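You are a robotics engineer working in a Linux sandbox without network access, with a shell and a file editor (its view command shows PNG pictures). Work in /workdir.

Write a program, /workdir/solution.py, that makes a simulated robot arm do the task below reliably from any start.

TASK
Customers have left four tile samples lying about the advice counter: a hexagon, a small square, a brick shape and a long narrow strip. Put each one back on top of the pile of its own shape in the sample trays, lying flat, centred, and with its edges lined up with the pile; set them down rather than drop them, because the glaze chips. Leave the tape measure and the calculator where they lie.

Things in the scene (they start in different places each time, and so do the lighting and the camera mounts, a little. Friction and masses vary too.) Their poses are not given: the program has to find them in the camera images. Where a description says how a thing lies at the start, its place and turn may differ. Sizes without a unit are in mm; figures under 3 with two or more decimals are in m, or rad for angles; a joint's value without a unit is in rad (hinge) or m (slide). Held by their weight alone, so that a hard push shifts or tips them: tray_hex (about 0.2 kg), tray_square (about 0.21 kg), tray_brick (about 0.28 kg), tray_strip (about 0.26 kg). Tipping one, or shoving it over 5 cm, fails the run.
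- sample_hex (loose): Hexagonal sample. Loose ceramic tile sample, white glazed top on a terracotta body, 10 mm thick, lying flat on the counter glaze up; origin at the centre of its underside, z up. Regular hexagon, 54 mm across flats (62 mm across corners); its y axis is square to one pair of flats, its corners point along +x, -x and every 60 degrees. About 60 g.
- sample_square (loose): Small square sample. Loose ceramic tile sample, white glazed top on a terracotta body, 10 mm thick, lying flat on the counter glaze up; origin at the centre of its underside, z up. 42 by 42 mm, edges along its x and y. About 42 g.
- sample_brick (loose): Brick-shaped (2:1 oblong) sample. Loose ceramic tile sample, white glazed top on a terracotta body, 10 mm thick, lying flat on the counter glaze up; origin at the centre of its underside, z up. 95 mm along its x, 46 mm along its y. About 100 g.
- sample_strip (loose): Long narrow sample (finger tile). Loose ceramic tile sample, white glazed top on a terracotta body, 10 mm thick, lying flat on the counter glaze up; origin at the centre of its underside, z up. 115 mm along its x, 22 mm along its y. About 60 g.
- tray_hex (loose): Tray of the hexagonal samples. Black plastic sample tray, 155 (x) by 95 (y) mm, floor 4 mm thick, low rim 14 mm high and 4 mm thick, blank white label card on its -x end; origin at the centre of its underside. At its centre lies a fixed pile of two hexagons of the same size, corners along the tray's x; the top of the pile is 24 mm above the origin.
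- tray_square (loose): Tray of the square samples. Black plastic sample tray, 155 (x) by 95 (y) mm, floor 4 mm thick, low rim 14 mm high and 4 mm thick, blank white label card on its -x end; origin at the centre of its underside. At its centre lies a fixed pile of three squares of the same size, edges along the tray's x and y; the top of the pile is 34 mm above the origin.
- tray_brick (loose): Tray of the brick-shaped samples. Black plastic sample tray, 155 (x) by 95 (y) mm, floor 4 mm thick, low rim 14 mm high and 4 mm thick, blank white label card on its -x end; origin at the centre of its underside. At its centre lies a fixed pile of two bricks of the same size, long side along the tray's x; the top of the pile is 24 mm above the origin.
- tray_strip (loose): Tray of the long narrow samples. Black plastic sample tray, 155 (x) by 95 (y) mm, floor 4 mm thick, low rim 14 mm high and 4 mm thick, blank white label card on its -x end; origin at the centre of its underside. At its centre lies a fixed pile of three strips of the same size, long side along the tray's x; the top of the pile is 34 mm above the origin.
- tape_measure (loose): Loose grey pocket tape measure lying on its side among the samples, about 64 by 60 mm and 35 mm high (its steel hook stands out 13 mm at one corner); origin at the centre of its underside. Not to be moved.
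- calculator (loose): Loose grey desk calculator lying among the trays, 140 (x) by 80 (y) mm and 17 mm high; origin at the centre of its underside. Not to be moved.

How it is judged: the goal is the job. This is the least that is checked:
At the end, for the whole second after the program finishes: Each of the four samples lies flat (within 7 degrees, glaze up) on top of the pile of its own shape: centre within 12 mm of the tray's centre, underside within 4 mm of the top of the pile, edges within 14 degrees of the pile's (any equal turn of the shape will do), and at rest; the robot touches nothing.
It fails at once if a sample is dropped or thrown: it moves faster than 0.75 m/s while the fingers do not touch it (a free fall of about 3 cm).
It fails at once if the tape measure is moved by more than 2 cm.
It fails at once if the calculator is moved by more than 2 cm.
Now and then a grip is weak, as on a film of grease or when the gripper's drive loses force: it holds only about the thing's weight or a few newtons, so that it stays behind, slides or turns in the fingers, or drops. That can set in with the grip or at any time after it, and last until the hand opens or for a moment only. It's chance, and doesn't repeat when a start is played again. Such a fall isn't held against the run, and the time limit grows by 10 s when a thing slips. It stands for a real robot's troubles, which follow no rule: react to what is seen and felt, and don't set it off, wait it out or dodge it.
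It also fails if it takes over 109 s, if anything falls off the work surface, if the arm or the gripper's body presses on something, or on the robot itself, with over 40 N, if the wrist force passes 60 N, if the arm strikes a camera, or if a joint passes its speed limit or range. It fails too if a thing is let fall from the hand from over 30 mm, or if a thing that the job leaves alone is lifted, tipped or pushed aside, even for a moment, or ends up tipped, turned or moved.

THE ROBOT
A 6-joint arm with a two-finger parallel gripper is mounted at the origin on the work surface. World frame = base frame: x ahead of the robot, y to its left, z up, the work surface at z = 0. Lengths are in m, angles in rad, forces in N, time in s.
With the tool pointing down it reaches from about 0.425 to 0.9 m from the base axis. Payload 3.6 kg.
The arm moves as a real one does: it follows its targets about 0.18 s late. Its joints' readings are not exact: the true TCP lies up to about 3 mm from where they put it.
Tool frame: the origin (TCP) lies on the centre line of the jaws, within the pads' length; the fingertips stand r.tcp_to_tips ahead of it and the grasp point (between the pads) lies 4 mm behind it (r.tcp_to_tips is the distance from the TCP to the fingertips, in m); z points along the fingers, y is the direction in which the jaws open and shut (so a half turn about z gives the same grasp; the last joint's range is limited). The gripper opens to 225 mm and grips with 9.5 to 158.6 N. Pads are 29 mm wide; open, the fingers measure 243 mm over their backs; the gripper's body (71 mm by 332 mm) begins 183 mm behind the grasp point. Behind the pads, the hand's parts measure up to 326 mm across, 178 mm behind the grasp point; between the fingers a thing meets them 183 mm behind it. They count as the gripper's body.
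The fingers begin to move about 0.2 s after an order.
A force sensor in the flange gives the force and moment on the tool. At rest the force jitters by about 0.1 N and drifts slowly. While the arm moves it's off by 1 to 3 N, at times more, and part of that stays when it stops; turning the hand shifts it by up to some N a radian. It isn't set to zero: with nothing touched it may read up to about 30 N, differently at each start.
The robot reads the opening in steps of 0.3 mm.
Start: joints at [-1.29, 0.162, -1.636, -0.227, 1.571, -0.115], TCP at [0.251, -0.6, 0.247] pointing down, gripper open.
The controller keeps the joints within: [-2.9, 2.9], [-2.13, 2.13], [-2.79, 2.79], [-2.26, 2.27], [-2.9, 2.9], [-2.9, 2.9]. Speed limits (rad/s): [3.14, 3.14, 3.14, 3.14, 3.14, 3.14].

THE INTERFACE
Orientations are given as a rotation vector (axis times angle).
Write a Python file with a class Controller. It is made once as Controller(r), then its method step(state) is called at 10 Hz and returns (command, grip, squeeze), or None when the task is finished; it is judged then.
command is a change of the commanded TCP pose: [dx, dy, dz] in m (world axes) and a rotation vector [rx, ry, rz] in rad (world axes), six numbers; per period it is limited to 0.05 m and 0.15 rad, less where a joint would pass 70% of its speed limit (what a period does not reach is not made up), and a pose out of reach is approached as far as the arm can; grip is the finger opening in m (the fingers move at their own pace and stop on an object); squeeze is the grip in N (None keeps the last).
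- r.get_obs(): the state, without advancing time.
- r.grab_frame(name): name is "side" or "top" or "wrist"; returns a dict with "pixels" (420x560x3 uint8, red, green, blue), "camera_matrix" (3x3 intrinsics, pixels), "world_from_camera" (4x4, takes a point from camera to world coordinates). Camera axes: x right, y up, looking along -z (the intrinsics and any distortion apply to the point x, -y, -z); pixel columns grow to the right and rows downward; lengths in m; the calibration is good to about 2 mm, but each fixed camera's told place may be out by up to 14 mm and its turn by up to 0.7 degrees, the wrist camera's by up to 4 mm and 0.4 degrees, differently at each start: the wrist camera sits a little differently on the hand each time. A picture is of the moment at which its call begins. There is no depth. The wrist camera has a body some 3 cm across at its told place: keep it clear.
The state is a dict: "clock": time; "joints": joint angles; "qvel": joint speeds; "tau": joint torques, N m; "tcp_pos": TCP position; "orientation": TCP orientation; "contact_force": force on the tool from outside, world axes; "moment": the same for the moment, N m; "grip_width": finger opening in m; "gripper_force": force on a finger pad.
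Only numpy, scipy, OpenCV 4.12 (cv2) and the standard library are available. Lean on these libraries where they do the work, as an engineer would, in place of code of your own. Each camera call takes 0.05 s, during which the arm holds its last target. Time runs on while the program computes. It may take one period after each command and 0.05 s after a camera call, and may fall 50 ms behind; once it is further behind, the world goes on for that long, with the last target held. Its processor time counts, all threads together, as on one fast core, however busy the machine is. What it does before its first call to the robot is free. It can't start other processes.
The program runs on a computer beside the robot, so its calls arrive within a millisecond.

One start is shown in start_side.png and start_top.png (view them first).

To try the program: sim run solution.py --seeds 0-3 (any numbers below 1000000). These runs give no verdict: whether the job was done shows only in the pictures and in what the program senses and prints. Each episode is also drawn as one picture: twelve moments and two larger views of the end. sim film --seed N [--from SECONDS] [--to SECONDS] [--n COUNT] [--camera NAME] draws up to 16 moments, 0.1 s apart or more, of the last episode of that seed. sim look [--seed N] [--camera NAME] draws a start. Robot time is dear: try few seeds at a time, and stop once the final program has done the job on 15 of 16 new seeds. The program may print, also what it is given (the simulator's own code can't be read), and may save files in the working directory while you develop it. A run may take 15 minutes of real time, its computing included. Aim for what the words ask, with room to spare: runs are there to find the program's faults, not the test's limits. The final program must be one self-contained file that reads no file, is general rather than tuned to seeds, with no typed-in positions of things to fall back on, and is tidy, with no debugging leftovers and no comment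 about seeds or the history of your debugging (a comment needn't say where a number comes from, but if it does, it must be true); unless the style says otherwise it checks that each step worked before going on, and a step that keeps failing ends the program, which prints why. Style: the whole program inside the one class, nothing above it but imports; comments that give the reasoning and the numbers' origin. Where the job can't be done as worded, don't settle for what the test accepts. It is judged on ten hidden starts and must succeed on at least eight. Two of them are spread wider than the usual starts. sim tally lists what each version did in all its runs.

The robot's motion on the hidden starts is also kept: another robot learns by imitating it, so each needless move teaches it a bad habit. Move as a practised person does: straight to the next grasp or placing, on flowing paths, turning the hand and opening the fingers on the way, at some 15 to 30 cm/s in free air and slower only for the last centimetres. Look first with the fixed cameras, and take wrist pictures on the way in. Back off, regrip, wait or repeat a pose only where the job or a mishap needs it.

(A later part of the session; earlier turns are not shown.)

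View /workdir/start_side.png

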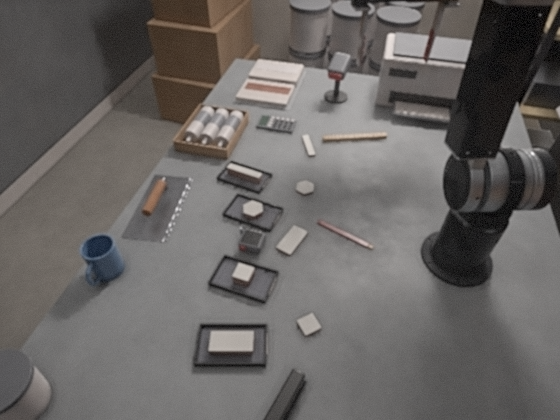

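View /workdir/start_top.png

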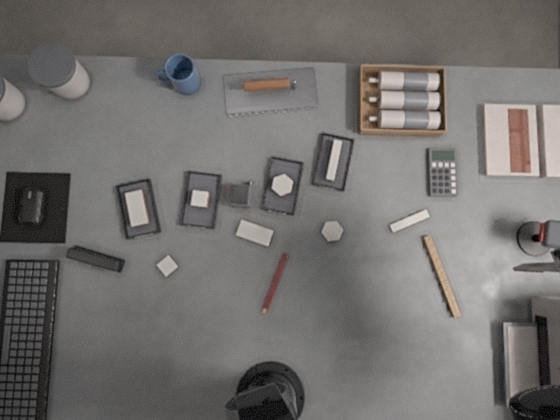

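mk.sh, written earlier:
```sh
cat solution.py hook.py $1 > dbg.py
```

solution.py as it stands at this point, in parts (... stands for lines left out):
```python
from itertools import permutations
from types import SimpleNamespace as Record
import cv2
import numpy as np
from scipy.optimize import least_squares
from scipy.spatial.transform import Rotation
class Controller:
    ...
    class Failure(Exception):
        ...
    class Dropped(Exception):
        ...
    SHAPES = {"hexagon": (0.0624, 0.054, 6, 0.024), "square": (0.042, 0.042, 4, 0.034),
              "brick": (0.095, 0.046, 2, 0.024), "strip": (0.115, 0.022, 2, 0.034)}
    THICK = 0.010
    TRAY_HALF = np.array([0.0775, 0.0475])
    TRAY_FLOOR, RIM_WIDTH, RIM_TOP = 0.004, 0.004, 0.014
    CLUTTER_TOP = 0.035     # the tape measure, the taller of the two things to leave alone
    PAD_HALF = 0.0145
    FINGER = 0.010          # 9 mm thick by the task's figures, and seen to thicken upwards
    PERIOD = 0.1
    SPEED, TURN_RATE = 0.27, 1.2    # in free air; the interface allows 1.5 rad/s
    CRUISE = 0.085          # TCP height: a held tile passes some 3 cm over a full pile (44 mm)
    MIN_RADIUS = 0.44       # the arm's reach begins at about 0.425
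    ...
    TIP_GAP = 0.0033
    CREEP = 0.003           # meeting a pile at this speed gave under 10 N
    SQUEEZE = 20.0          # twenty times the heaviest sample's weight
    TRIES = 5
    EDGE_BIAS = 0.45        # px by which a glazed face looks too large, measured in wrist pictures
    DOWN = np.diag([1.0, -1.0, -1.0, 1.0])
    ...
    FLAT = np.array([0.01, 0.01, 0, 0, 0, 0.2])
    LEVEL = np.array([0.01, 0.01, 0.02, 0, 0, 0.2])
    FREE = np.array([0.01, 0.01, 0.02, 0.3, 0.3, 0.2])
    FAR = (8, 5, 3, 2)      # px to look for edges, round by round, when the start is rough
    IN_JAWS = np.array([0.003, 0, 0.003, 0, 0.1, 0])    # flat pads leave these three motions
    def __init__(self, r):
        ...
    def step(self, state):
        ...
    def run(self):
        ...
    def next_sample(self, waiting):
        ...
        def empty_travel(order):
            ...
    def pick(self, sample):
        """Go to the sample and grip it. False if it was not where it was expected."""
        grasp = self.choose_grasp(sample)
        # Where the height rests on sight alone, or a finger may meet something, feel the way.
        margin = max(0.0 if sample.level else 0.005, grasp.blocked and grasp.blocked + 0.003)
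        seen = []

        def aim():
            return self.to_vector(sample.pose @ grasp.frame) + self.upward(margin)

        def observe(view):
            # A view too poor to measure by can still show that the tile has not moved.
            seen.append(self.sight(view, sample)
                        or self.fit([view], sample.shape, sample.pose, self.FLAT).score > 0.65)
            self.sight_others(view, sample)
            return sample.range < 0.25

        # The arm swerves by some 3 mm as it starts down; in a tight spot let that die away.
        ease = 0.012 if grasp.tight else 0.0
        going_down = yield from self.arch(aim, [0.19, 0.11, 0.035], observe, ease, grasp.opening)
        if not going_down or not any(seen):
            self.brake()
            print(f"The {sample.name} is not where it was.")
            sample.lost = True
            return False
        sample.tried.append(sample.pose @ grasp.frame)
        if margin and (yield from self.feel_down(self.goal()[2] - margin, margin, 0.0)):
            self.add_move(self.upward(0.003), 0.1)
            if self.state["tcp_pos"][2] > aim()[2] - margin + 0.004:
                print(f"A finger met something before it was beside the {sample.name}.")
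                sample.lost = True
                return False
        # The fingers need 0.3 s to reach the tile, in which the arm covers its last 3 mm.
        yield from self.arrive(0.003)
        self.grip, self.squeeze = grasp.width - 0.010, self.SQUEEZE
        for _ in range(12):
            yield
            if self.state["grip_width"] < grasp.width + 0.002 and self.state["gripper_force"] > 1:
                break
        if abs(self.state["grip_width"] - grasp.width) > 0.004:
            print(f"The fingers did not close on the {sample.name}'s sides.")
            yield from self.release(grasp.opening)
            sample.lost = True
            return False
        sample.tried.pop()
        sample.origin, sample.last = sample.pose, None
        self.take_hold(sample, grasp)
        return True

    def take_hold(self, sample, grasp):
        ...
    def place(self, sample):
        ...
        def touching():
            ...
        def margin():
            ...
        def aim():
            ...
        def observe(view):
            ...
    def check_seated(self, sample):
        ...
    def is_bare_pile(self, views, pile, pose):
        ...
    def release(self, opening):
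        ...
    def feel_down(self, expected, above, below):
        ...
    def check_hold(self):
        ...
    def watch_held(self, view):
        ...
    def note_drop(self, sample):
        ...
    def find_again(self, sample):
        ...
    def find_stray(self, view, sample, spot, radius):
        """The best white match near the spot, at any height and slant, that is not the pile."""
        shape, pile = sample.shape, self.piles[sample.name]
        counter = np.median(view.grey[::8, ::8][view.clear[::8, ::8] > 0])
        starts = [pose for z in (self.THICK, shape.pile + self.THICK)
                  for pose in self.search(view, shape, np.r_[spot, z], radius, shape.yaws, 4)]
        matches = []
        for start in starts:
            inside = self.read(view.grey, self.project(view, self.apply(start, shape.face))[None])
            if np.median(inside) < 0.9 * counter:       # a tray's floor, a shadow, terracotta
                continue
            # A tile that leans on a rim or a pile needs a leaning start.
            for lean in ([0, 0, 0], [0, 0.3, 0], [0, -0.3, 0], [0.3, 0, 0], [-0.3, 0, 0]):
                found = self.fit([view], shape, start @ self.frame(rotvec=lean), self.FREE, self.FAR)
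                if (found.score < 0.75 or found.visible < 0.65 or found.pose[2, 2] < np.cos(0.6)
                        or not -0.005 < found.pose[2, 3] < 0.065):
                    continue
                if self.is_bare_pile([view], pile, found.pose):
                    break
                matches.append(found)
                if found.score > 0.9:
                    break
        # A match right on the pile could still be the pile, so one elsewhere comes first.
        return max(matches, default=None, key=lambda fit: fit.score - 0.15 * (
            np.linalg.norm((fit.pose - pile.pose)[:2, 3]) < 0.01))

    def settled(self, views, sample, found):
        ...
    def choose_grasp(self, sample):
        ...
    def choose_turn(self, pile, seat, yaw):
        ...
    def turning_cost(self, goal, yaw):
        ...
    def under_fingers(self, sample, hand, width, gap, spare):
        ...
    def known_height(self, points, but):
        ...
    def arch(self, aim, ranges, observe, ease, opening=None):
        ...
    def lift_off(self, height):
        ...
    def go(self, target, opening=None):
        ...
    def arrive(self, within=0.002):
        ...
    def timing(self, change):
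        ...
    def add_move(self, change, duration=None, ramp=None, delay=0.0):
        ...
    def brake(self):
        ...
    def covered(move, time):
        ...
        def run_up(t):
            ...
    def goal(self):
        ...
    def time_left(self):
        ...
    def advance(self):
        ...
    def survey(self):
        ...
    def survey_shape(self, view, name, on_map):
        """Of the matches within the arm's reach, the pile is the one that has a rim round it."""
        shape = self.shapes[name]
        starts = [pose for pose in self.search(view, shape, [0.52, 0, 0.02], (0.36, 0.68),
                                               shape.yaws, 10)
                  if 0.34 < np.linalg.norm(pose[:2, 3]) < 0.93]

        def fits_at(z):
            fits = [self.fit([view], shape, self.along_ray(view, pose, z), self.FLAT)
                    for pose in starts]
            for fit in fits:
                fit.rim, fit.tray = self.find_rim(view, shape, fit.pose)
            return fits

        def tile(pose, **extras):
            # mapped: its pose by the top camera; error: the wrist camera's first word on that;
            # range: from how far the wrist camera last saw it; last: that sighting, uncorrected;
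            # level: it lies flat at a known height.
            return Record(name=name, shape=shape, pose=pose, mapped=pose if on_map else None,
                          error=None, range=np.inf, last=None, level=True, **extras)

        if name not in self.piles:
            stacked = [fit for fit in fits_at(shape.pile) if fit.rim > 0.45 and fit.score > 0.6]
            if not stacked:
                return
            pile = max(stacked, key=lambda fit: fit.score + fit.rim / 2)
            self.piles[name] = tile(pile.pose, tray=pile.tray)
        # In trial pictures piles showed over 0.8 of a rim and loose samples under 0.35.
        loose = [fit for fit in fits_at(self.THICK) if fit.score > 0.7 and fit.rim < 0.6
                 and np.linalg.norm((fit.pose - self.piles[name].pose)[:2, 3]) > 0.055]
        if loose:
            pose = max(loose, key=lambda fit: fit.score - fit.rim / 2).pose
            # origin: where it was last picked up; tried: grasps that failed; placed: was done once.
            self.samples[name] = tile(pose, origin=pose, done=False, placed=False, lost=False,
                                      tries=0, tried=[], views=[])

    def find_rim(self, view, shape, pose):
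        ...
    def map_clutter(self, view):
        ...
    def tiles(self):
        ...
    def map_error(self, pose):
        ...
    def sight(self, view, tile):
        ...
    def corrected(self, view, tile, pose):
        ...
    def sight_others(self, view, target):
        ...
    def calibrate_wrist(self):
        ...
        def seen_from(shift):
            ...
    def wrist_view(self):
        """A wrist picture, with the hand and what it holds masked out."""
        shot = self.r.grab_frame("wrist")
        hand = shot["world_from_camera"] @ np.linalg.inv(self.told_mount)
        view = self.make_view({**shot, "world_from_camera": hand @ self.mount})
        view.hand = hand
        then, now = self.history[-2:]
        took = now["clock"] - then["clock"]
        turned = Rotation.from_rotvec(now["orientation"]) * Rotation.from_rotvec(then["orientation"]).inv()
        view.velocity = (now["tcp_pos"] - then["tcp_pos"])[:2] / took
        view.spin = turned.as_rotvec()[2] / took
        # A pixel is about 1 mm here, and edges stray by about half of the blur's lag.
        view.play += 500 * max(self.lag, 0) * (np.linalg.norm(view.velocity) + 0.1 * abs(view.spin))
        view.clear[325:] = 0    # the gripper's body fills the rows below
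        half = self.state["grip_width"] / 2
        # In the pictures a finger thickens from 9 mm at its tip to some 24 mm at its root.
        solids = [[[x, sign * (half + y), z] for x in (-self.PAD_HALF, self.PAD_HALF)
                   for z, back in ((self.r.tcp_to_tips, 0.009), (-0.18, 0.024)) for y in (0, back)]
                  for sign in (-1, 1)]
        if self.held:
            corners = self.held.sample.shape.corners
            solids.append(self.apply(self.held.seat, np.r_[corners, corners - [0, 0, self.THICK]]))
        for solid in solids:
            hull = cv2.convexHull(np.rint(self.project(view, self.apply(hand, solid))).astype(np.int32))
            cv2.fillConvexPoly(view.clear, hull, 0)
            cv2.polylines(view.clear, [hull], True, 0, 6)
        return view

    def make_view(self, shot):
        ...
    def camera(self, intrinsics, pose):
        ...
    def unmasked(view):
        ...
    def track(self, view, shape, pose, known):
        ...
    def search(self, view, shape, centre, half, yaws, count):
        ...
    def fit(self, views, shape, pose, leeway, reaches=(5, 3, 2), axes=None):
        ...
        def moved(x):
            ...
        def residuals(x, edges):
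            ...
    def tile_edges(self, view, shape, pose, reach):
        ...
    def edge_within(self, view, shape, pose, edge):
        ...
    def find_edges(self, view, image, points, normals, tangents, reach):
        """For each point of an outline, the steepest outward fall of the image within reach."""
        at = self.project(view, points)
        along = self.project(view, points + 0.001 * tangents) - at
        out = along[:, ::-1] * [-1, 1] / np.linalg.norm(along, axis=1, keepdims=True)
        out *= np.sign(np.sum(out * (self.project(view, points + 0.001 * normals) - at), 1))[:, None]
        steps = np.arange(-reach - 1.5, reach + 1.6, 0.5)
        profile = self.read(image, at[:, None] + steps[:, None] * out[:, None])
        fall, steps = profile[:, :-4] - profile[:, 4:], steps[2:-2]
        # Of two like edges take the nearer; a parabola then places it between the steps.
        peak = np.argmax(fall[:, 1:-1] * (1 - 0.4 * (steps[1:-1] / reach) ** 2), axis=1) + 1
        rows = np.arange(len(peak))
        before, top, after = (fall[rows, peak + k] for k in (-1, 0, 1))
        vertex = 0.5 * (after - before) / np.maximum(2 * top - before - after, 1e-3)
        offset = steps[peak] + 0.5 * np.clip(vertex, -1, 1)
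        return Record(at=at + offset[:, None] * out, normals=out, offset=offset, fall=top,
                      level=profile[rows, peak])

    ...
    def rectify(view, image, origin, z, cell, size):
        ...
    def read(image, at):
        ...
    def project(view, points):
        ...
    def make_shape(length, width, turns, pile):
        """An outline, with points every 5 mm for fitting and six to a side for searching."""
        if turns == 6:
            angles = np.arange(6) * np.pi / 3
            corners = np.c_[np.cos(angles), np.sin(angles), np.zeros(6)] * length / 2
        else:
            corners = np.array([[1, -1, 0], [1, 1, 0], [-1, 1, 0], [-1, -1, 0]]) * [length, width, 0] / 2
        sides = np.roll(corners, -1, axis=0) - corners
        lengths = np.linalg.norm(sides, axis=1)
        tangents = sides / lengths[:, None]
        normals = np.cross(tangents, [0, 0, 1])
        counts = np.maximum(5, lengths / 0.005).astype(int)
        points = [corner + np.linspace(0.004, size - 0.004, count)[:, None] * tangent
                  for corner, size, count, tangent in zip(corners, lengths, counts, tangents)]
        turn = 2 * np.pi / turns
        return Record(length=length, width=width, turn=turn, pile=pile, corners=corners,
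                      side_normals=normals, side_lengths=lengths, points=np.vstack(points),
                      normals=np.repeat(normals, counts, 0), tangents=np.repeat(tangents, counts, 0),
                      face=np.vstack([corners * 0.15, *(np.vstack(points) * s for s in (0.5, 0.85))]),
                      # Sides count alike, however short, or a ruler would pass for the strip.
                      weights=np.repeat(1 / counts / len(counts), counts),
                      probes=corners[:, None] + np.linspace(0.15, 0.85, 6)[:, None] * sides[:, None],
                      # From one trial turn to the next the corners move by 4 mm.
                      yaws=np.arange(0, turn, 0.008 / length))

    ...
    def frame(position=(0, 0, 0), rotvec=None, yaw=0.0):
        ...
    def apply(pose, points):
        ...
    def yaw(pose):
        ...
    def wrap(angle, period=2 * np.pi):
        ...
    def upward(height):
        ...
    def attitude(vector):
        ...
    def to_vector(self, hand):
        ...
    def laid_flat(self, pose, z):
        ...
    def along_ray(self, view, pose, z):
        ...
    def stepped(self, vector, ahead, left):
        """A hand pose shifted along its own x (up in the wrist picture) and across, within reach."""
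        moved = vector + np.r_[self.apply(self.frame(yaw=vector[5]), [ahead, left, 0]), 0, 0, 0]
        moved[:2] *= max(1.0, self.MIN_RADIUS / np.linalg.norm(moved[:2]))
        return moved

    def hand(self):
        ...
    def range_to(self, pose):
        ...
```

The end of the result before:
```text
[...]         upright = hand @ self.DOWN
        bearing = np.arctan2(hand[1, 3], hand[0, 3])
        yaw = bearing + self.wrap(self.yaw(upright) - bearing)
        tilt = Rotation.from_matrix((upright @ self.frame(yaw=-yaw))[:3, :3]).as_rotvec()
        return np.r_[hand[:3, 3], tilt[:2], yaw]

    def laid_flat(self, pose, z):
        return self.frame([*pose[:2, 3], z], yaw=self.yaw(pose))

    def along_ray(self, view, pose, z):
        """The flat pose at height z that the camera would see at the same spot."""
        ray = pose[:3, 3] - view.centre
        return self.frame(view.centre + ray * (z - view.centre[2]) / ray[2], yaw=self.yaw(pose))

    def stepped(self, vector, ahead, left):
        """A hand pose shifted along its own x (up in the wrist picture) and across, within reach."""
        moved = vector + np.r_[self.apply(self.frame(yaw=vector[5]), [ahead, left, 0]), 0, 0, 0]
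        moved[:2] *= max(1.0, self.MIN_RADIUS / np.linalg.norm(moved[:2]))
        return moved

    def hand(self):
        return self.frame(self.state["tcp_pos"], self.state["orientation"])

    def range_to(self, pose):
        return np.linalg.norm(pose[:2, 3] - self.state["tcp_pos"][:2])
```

```bash
cd /workdir && cp solution.py sol_before_tidy.py && cat > e_tidy.py <<'EOF'
from ed import edit
edit([
('''        margin = max(0.0 if sample.level else 0.005, grasp.blocked and grasp.blocked + 0.003)
''','''        margin = max(0.0 if sample.level else 0.005,
                     grasp.blocked + 0.003 if grasp.blocked else 0.0)
'''),
('''        """Go to the sample and grip it. False if it was not where it was expected."""''',
 '''        """Go to the sample and grip it. False if that failed and it needs another look."""'''),
('''                found = self.fit([view], shape, start @ self.frame(rotvec=lean), self.FREE, self.FAR)
''','''                leaning = start @ self.frame(rotvec=lean)
                found = self.fit([view], shape, leaning, self.FREE, self.FAR)
'''),
('''        turned = Rotation.from_rotvec(now["orientation"]) * Rotation.from_rotvec(then["orientation"]).inv()
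        view.velocity = (now["tcp_pos"] - then["tcp_pos"])[:2] / took
        view.spin = turned.as_rotvec()[2] / took
''','''        before, after = (Rotation.from_rotvec(state["orientation"]) for state in (then, now))
        view.velocity = (now["tcp_pos"] - then["tcp_pos"])[:2] / took
        view.spin = (after * before.inv()).as_rotvec()[2] / took
'''),
('''            hull = cv2.convexHull(np.rint(self.project(view, self.apply(hand, solid))).astype(np.int32))
''','''            at = self.project(view, self.apply(hand, solid))
            hull = cv2.convexHull(np.rint(at).astype(np.int32))
'''),
('''        out *= np.sign(np.sum(out * (self.project(view, points + 0.001 * normals) - at), 1))[:, None]
''','''        outward = self.project(view, points + 0.001 * normals) - at
        out *= np.sign(np.sum(out * outward, axis=1, keepdims=True))
'''),
('''            corners = np.array([[1, -1, 0], [1, 1, 0], [-1, 1, 0], [-1, -1, 0]]) * [length, width, 0] / 2
''','''            signs = np.array([[1, -1, 0], [1, 1, 0], [-1, 1, 0], [-1, -1, 0]])
            corners = signs * [length / 2, width / 2, 0]
'''),
(('''        points = [corner + np.linspace(0.004''','''                      yaws=np.arange(0, turn, 0.008 / length))
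'''),
'''        points = np.vstack([corners[i] + np.linspace(0.004, size - 0.004, counts[i])[:, None]
                            * tangents[i] for i, size in enumerate(lengths)])
        turn = 2 * np.pi / turns
        return Record(
            length=length, width=width, turn=turn, pile=pile, corners=corners,
            side_normals=normals, side_lengths=lengths, points=points,
            normals=np.repeat(normals, counts, 0), tangents=np.repeat(tangents, counts, 0),
            face=np.vstack([corners * 0.15, points * 0.5, points * 0.85]),
            # Sides count alike, however short, or a ruler would pass for the strip.
            weights=np.repeat(1 / counts / len(counts), counts),
            probes=corners[:, None] + np.linspace(0.15, 0.85, 6)[:, None] * sides[:, None],
            # From one trial turn to the next the corners move by 4 mm.
            yaws=np.arange(0, turn, 0.008 / length))
'''),
('''        """A hand pose shifted along its own x (up in the wrist picture) and across, within reach."""''',
 '''        """A hand pose shifted along its x (up in the wrist picture) and across, within reach."""'''),
('''        shape = self.shapes[name]
        starts = [pose for pose in self.search(view, shape, [0.52, 0, 0.02], (0.36, 0.68),
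''','''        shape = self.shapes[name]
        # The whole of the counter ahead of the base is searched, out to just beyond the reach.
        starts = [pose for pose in self.search(view, shape, [0.52, 0, 0.02], (0.36, 0.68),
'''),
])
EOF
cat ed.py; python3 e_tidy.py; awk 'length>100{print FILENAME": "FNR}' solution.py; sed -n '/def make_shape/,/def frame/p' solution.py; python3 -m pyflakes solution.py 2>&1 | head; cat off2.py | head -40
```

```text
def edit(pairs):
    t=open('solution.py').read()
    for a,b in pairs:
        if isinstance(a,tuple):
            i=t.index(a[0]);j=t.index(a[1],i);t=t[:i]+b+t[j:]
        else:
            assert t.count(a)==1,(t.count(a),a);t=t.replace(a,b)
    open('solution.py','w').write(t)
    def make_shape(length, width, turns, pile):
        """An outline, with points every 5 mm for fitting and six to a side for searching."""
        if turns == 6:
            angles = np.arange(6) * np.pi / 3
            corners = np.c_[np.cos(angles), np.sin(angles), np.zeros(6)] * length / 2
        else:
            signs = np.array([[1, -1, 0], [1, 1, 0], [-1, 1, 0], [-1, -1, 0]])
            corners = signs * [length / 2, width / 2, 0]
        sides = np.roll(corners, -1, axis=0) - corners
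        lengths = np.linalg.norm(sides, axis=1)
        tangents = sides / lengths[:, None]
        normals = np.cross(tangents, [0, 0, 1])
        counts = np.maximum(5, lengths / 0.005).astype(int)
        points = np.vstack([corners[i] + np.linspace(0.004, size - 0.004, counts[i])[:, None]
                            * tangents[i] for i, size in enumerate(lengths)])
        turn = 2 * np.pi / turns
        return Record(
            length=length, width=width, turn=turn, pile=pile, corners=corners,
            side_normals=normals, side_lengths=lengths, points=points,
            normals=np.repeat(normals, counts, 0), tangents=np.repeat(tangents, counts, 0),
            face=np.vstack([corners * 0.15, points * 0.5, points * 0.85]),
            # Sides count alike, however short, or a ruler would pass for the strip.
            weights=np.repeat(1 / counts / len(counts), counts),
            probes=corners[:, None] + np.linspace(0.15, 0.85, 6)[:, None] * sides[:, None],
            # From one trial turn to the next the corners move by 4 mm.
            yaws=np.arange(0, turn, 0.008 / length))
                      yaws=np.arange(0, turn, 0.008 / length))

    @staticmethod
    def frame(position=(0, 0, 0), rotvec=None, yaw=0.0):
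solution.py:1033:22: unexpected indent
                      yaws=np.arange(0, turn, 0.008 / length))
                     ^
from rp import *
import glob
D=[pickle.load(open('data/s%d.pkl'%i,'rb')) for i in range(16)]
from scipy.spatial.transform import Rotation as Ro
T=np.eye(4);T[:3,:3]=Ro.from_matrix([d['top']['world_from_camera'][:3,:3] for d in D]).mean().as_matrix();T[:3,3]=np.mean([d['top']['world_from_camera'][:3,3] for d in D],0)
shots=[('s%d'%i,d['top']) for i,d in enumerate(D)]+[(f[6:-4],dict(pixels=np.ascontiguousarray(cv2.imread(f)[...,::-1]),camera_matrix=D[0]['top']['camera_matrix'],world_from_camera=T)) for f in sorted(glob.glob('looks/*.png'))]
for id in('35162','37073'):
    L,V,E=pickle.load(open('data/r_%s.pkl'%id,'rb'));K=D[0]['top']['camera_matrix'];M=np.eye(4);M[:3]=np.linalg.inv(K)@V[0][2]
    shots.append((id,dict(pixels=V[0][1],camera_matrix=K,world_from_camera=np.linalg.inv(M)@Controller.DOWN)))
ims=[];ST=[];RR=[]
for id,shot in shots:
    class R:
        tcp_to_tips=.008
        def grab_frame(s,n):return shot
    c=Controller(R());c.state=D[0]['st'];c.command=c.to_vector(c.hand());t=time.process_time()
    try: list(c.survey())
    except c.Failure as e: print(id,e);continue
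    t=time.process_time()-t;v=c.make_view(shot)
    for x in c.tiles():
        f=c.fit([v],x.shape,x.pose,c.FLAT,());r=c.find_rim(v,x.shape,x.pose)[0];S=hasattr(x,'done');ST.append((S,f.score,r,np.linalg.norm(x.pose[:2,3]),*x.pose[:2,3]))
        if f.score<.82 or (S and r>.35) or (not S and r<.65):print(id,x.name,'SP'[not S],'%.2f %.2f'%(f.score,r))
    gs={k:c.choose_grasp(s) for k,s in c.samples.items()}
    for k,g in gs.items():
        if g.blocked or g.tight or g.width>.08 or g.cost>8:print(id,k,'grasp',round(g.cost,1),g.tight,g.width,round(g.blocked,3))
    cl=c.clutter;im=c.rectify(v,v.pixels,cl.origin,.01,cl.cell,(340,600))[...,::-1].copy();im[cl.mask>0,2]=255
    px=lambda p:np.rint((p[:,:2]-cl.origin)/cl.cell).astype(np.int32)
    for x in c.tiles(): cv2.polylines(im,[px(c.apply(x.pose,x.shape.corners))],True,(0,255,0) if hasattr(x,'done') else (255,0,0))
    for k,g in gs.items():
        for sg in(-1,1):
            cv2.polylines(im,[px(c.apply(c.samples[k].pose@g.frame,np.array([[x,sg*(g.opening/2+y),0] for x,y in((-.0145,0),(.0145,0),(.0145,.01),(-.0145,.01))])))],True,(0,255,255))
    im=np.ascontiguousarray(im[70:530,50:280].transpose(1,0,2)[::-1,::-1]);cv2.putText(im,id,(5,15),0,.5,(0,255,255));ims.append(im)
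ST=np.array(ST);np.set_printoptions(precision=3)
for S in(0,1):print(S,ST[ST[:,0]==S].min(0),ST[ST[:,0]==S].max(0))
print(t);ims=ims[16:];ims+=[ims[0]*0]*(-len(ims)%28)
for k in range(len(ims)//28):cv2.imwrite('pics/z%d.png'%k,np.vstack([np.hstack(ims[k*28+i*4:k*28+i*4+4]) for i in range(7)]))
```

```bash
cd /workdir && sed -i '1033d' solution.py && python3 -m pyflakes solution.py; awk 'length>100{print FILENAME": "FNR}' solution.py; diff sol_before_tidy.py solution.py | head -100; python3 off2.py; cat inj.py; cat mk.sh
```

```text
122c122
<         """Go to the sample and grip it. False if it was not where it was expected."""
---
>         """Go to the sample and grip it. False if that failed and it needs another look."""
125c125,126
<         margin = max(0.0 if sample.level else 0.005, grasp.blocked and grasp.blocked + 0.003)
---
>         margin = max(0.0 if sample.level else 0.005,
>                      grasp.blocked + 0.003 if grasp.blocked else 0.0)
381c382,383
<                 found = self.fit([view], shape, start @ self.frame(rotvec=lean), self.FREE, self.FAR)
---
>                 leaning = start @ self.frame(rotvec=lean)
>                 found = self.fit([view], shape, leaning, self.FREE, self.FAR)
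633a636
>         # The whole of the counter ahead of the base is searched, out to just beyond the reach.
807c810
<         turned = Rotation.from_rotvec(now["orientation"]) * Rotation.from_rotvec(then["orientation"]).inv()
---
>         before, after = (Rotation.from_rotvec(state["orientation"]) for state in (then, now))
809c812
<         view.spin = turned.as_rotvec()[2] / took
---
>         view.spin = (after * before.inv()).as_rotvec()[2] / took
822c825,826
<             hull = cv2.convexHull(np.rint(self.project(view, self.apply(hand, solid))).astype(np.int32))
---
>             at = self.project(view, self.apply(hand, solid))
>             hull = cv2.convexHull(np.rint(at).astype(np.int32))
970c974,975
<         out *= np.sign(np.sum(out * (self.project(view, points + 0.001 * normals) - at), 1))[:, None]
---
>         outward = self.project(view, points + 0.001 * normals) - at
>         out *= np.sign(np.sum(out * outward, axis=1, keepdims=True))
1008c1013,1014
<             corners = np.array([[1, -1, 0], [1, 1, 0], [-1, 1, 0], [-1, -1, 0]]) * [length, width, 0] / 2
---
>             signs = np.array([[1, -1, 0], [1, 1, 0], [-1, 1, 0], [-1, -1, 0]])
>             corners = signs * [length / 2, width / 2, 0]
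1014,1015c1020,1021
<         points = [corner + np.linspace(0.004, size - 0.004, count)[:, None] * tangent
<                   for corner, size, count, tangent in zip(corners, lengths, counts, tangents)]
---
>         points = np.vstack([corners[i] + np.linspace(0.004, size - 0.004, counts[i])[:, None]
>                             * tangents[i] for i, size in enumerate(lengths)])
1017,1025c1023,1032
<         return Record(length=length, width=width, turn=turn, pile=pile, corners=corners,
<                       side_normals=normals, side_lengths=lengths, points=np.vstack(points),
<                       normals=np.repeat(normals, counts, 0), tangents=np.repeat(tangents, counts, 0),
<                       face=np.vstack([corners * 0.15, *(np.vstack(points) * s for s in (0.5, 0.85))]),
<                       # Sides count alike, however short, or a ruler would pass for the strip.
<                       weights=np.repeat(1 / counts / len(counts), counts),
<                       probes=corners[:, None] + np.linspace(0.15, 0.85, 6)[:, None] * sides[:, None],
<                       # From one trial turn to the next the corners move by 4 mm.
<                       yaws=np.arange(0, turn, 0.008 / length))
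---
>         return Record(
>             length=length, width=width, turn=turn, pile=pile, corners=corners,
>             side_normals=normals, side_lengths=lengths, points=points,
>             normals=np.repeat(normals, counts, 0), tangents=np.repeat(tangents, counts, 0),
>             face=np.vstack([corners * 0.15, points * 0.5, points * 0.85]),
>             # Sides count alike, however short, or a ruler would pass for the strip.
>             weights=np.repeat(1 / counts / len(counts), counts),
>             probes=corners[:, None] + np.linspace(0.15, 0.85, 6)[:, None] * sides[:, None],
>             # From one trial turn to the next the corners move by 4 mm.
>             yaws=np.arange(0, turn, 0.008 / length))
1071c1078
<         """A hand pose shifted along its own x (up in the wrist picture) and across, within reach."""
---
>         """A hand pose shifted along its x (up in the wrist picture) and across, within reach."""
s4 hexagon S 0.80 0.10
s4 strip S 0.81 0.00
106 brick S 0.80 0.00
106 strip S 0.79 0.00
109 square S 0.80 0.00
113 brick S 0.82 0.03
128 strip S 0.82 0.01
130 brick S 0.80 0.00
133 strip S 0.78 0.00
153 hexagon S 0.82 0.10
153 square S 0.82 0.01
153 brick S 0.72 0.07
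163 brick S 0.81 0.01
163 strip S 0.81 0.00
175 strip S 0.79 0.00
177 hexagon S 0.76 0.11
177 square S 0.76 0.00
177 brick grasp 8.0 False 0.095 0.0
0 [ 0.     0.852  0.833  0.521  0.455 -0.457] [0.    0.994 1.    0.744 0.722 0.506]
1 [ 1.     0.715  0.     0.403  0.258 -0.401] [1.    0.992 0.319 0.626 0.581 0.397]
0.8355669489999968

_B2=Controller
class Controller(_B2):
    def place(s,sample):
        if sample.tries>1 or getattr(s,'n',0)>=3:
            yield from super().place(sample);return
        s.n=getattr(s,'n',0)+1
        rng=np.random.default_rng(int(s.id)+s.n+SALT)
        for _ in range(3000):
            name=rng.choice([k for k in s.piles if not s.samples[k].done]+[sample.name]*2)
            p=s.piles[name]
            T=s.laid_flat(p.pose@p.tray@s.frame([rng.uniform(-.09,.09),rng.uniform(-.06,.06),0]),0)
            T=s.frame(T[:3,3],yaw=rng.uniform(-1,1)+np.arctan2(T[1,3],T[0,3]))@s.frame(yaw=-s.yaw(s.DOWN@s.held.seat)*0)
            hand=T@s.DOWN
            g=np.mgrid[-1:1:15j,-1:1:15j].reshape(2,-1).T
            big=s.apply(hand,np.c_[g*[sample.shape.length/2+.008,sample.shape.width/2+.028],0*g[:,0]])
            h=s.known_height(big,sample).max()
            cells=np.rint((big[:,:2]-s.map_error(T)-s.clutter.origin)/s.clutter.cell).astype(int)
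            if s.clutter.mask[cells[:,1],cells[:,0]].any(): continue
            hc=s.known_height(s.apply(hand,np.c_[g*.008,0*g[:,0]]),sample).max()
            if h<.025 or h-hc<.005: break
        q=s.to_vector(hand);q[2]=s.CRUISE
        yield from s.go(q)
        s.sight(s.wrist_view(),p)
        s.add_move(s.upward(h+.0113+.003-s.goal()[2]));yield from s.arrive()
        print('inject',sample.name,'at',name,'h',h,'t %.1f'%s.state['clock'])
        held=s.held;s.held=None
        yield from s.release(held.width+.018)
        yield
        s.held=held
        raise s.Dropped
    def find_again(s,sample):
        yield from super().find_again(sample)
        print(' found',sample.name,'level',sample.level,'z %.1f tilt %.1f views %d t %.1f'%(sample.pose[2,3]*1e3,np.degrees(np.arccos(min(1,sample.pose[2,2]))),len(sample.views),s.state['clock']))
    def choose_grasp(s,sample):
        g=super().choose_grasp(sample)
        if sample.tries>1:print(' grasp cost %.1f w %.0f tight %s'%(g.cost,g.width*1e3,g.tight))
        return g
SALT=0
cat solution.py hook.py $1 > dbg.py
```

```bash
cd /workdir && sed -n 1,7p off2.py > off3.py && cat >> off3.py <<'EOF'
rows=[]
for id,shot in shots:
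    class R:
        tcp_to_tips=.008
        def grab_frame(s,n):return shot
    c=Controller(R());c.state=D[0]['st'];c.command=c.to_vector(c.hand())
    list(c.survey());view=c.make_view(shot)
    for name,shape in c.shapes.items():
        st=[p for p in c.search(view,shape,[0.52,0,0.02],(0.36,0.68),shape.yaws,10) if .34<np.linalg.norm(p[:2,3])<.93]
        fits=[c.fit([view],shape,c.along_ray(view,p,.01),c.FLAT) for p in st]
        s=c.samples[name]
        tr=max(f.score for f in fits if np.linalg.norm((f.pose-s.pose)[:2,3])<.002)
        fa=[(f.score,min((np.linalg.norm((f.pose-t.pose)[:2,3]),t.name,hasattr(t,'done')) for t in c.tiles())) for f in fits if np.linalg.norm((f.pose-s.pose)[:2,3])>.008 and np.linalg.norm((f.pose-c.piles[name].pose)[:2,3])>.055 and c.find_rim(view,shape,f.pose)[0]<.6]
        b=max(fa,default=(0,None));rows.append((b[0],tr,id,name,b[1]))
rows.sort(key=lambda r:-r[0])
for r in rows[:25]:print('%.2f true %.2f'%r[:2],r[2:])
print(sorted(round(r[1],2) for r in rows)[:20]); print(min(r[1]-r[0] for r in rows))
EOF
python3 off3.py
```

```text
  File "/workdir/off3.py", line 8
    rows=[]
    ^^^^
IndentationError: expected an indented block after 'for' statement on line 7
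```

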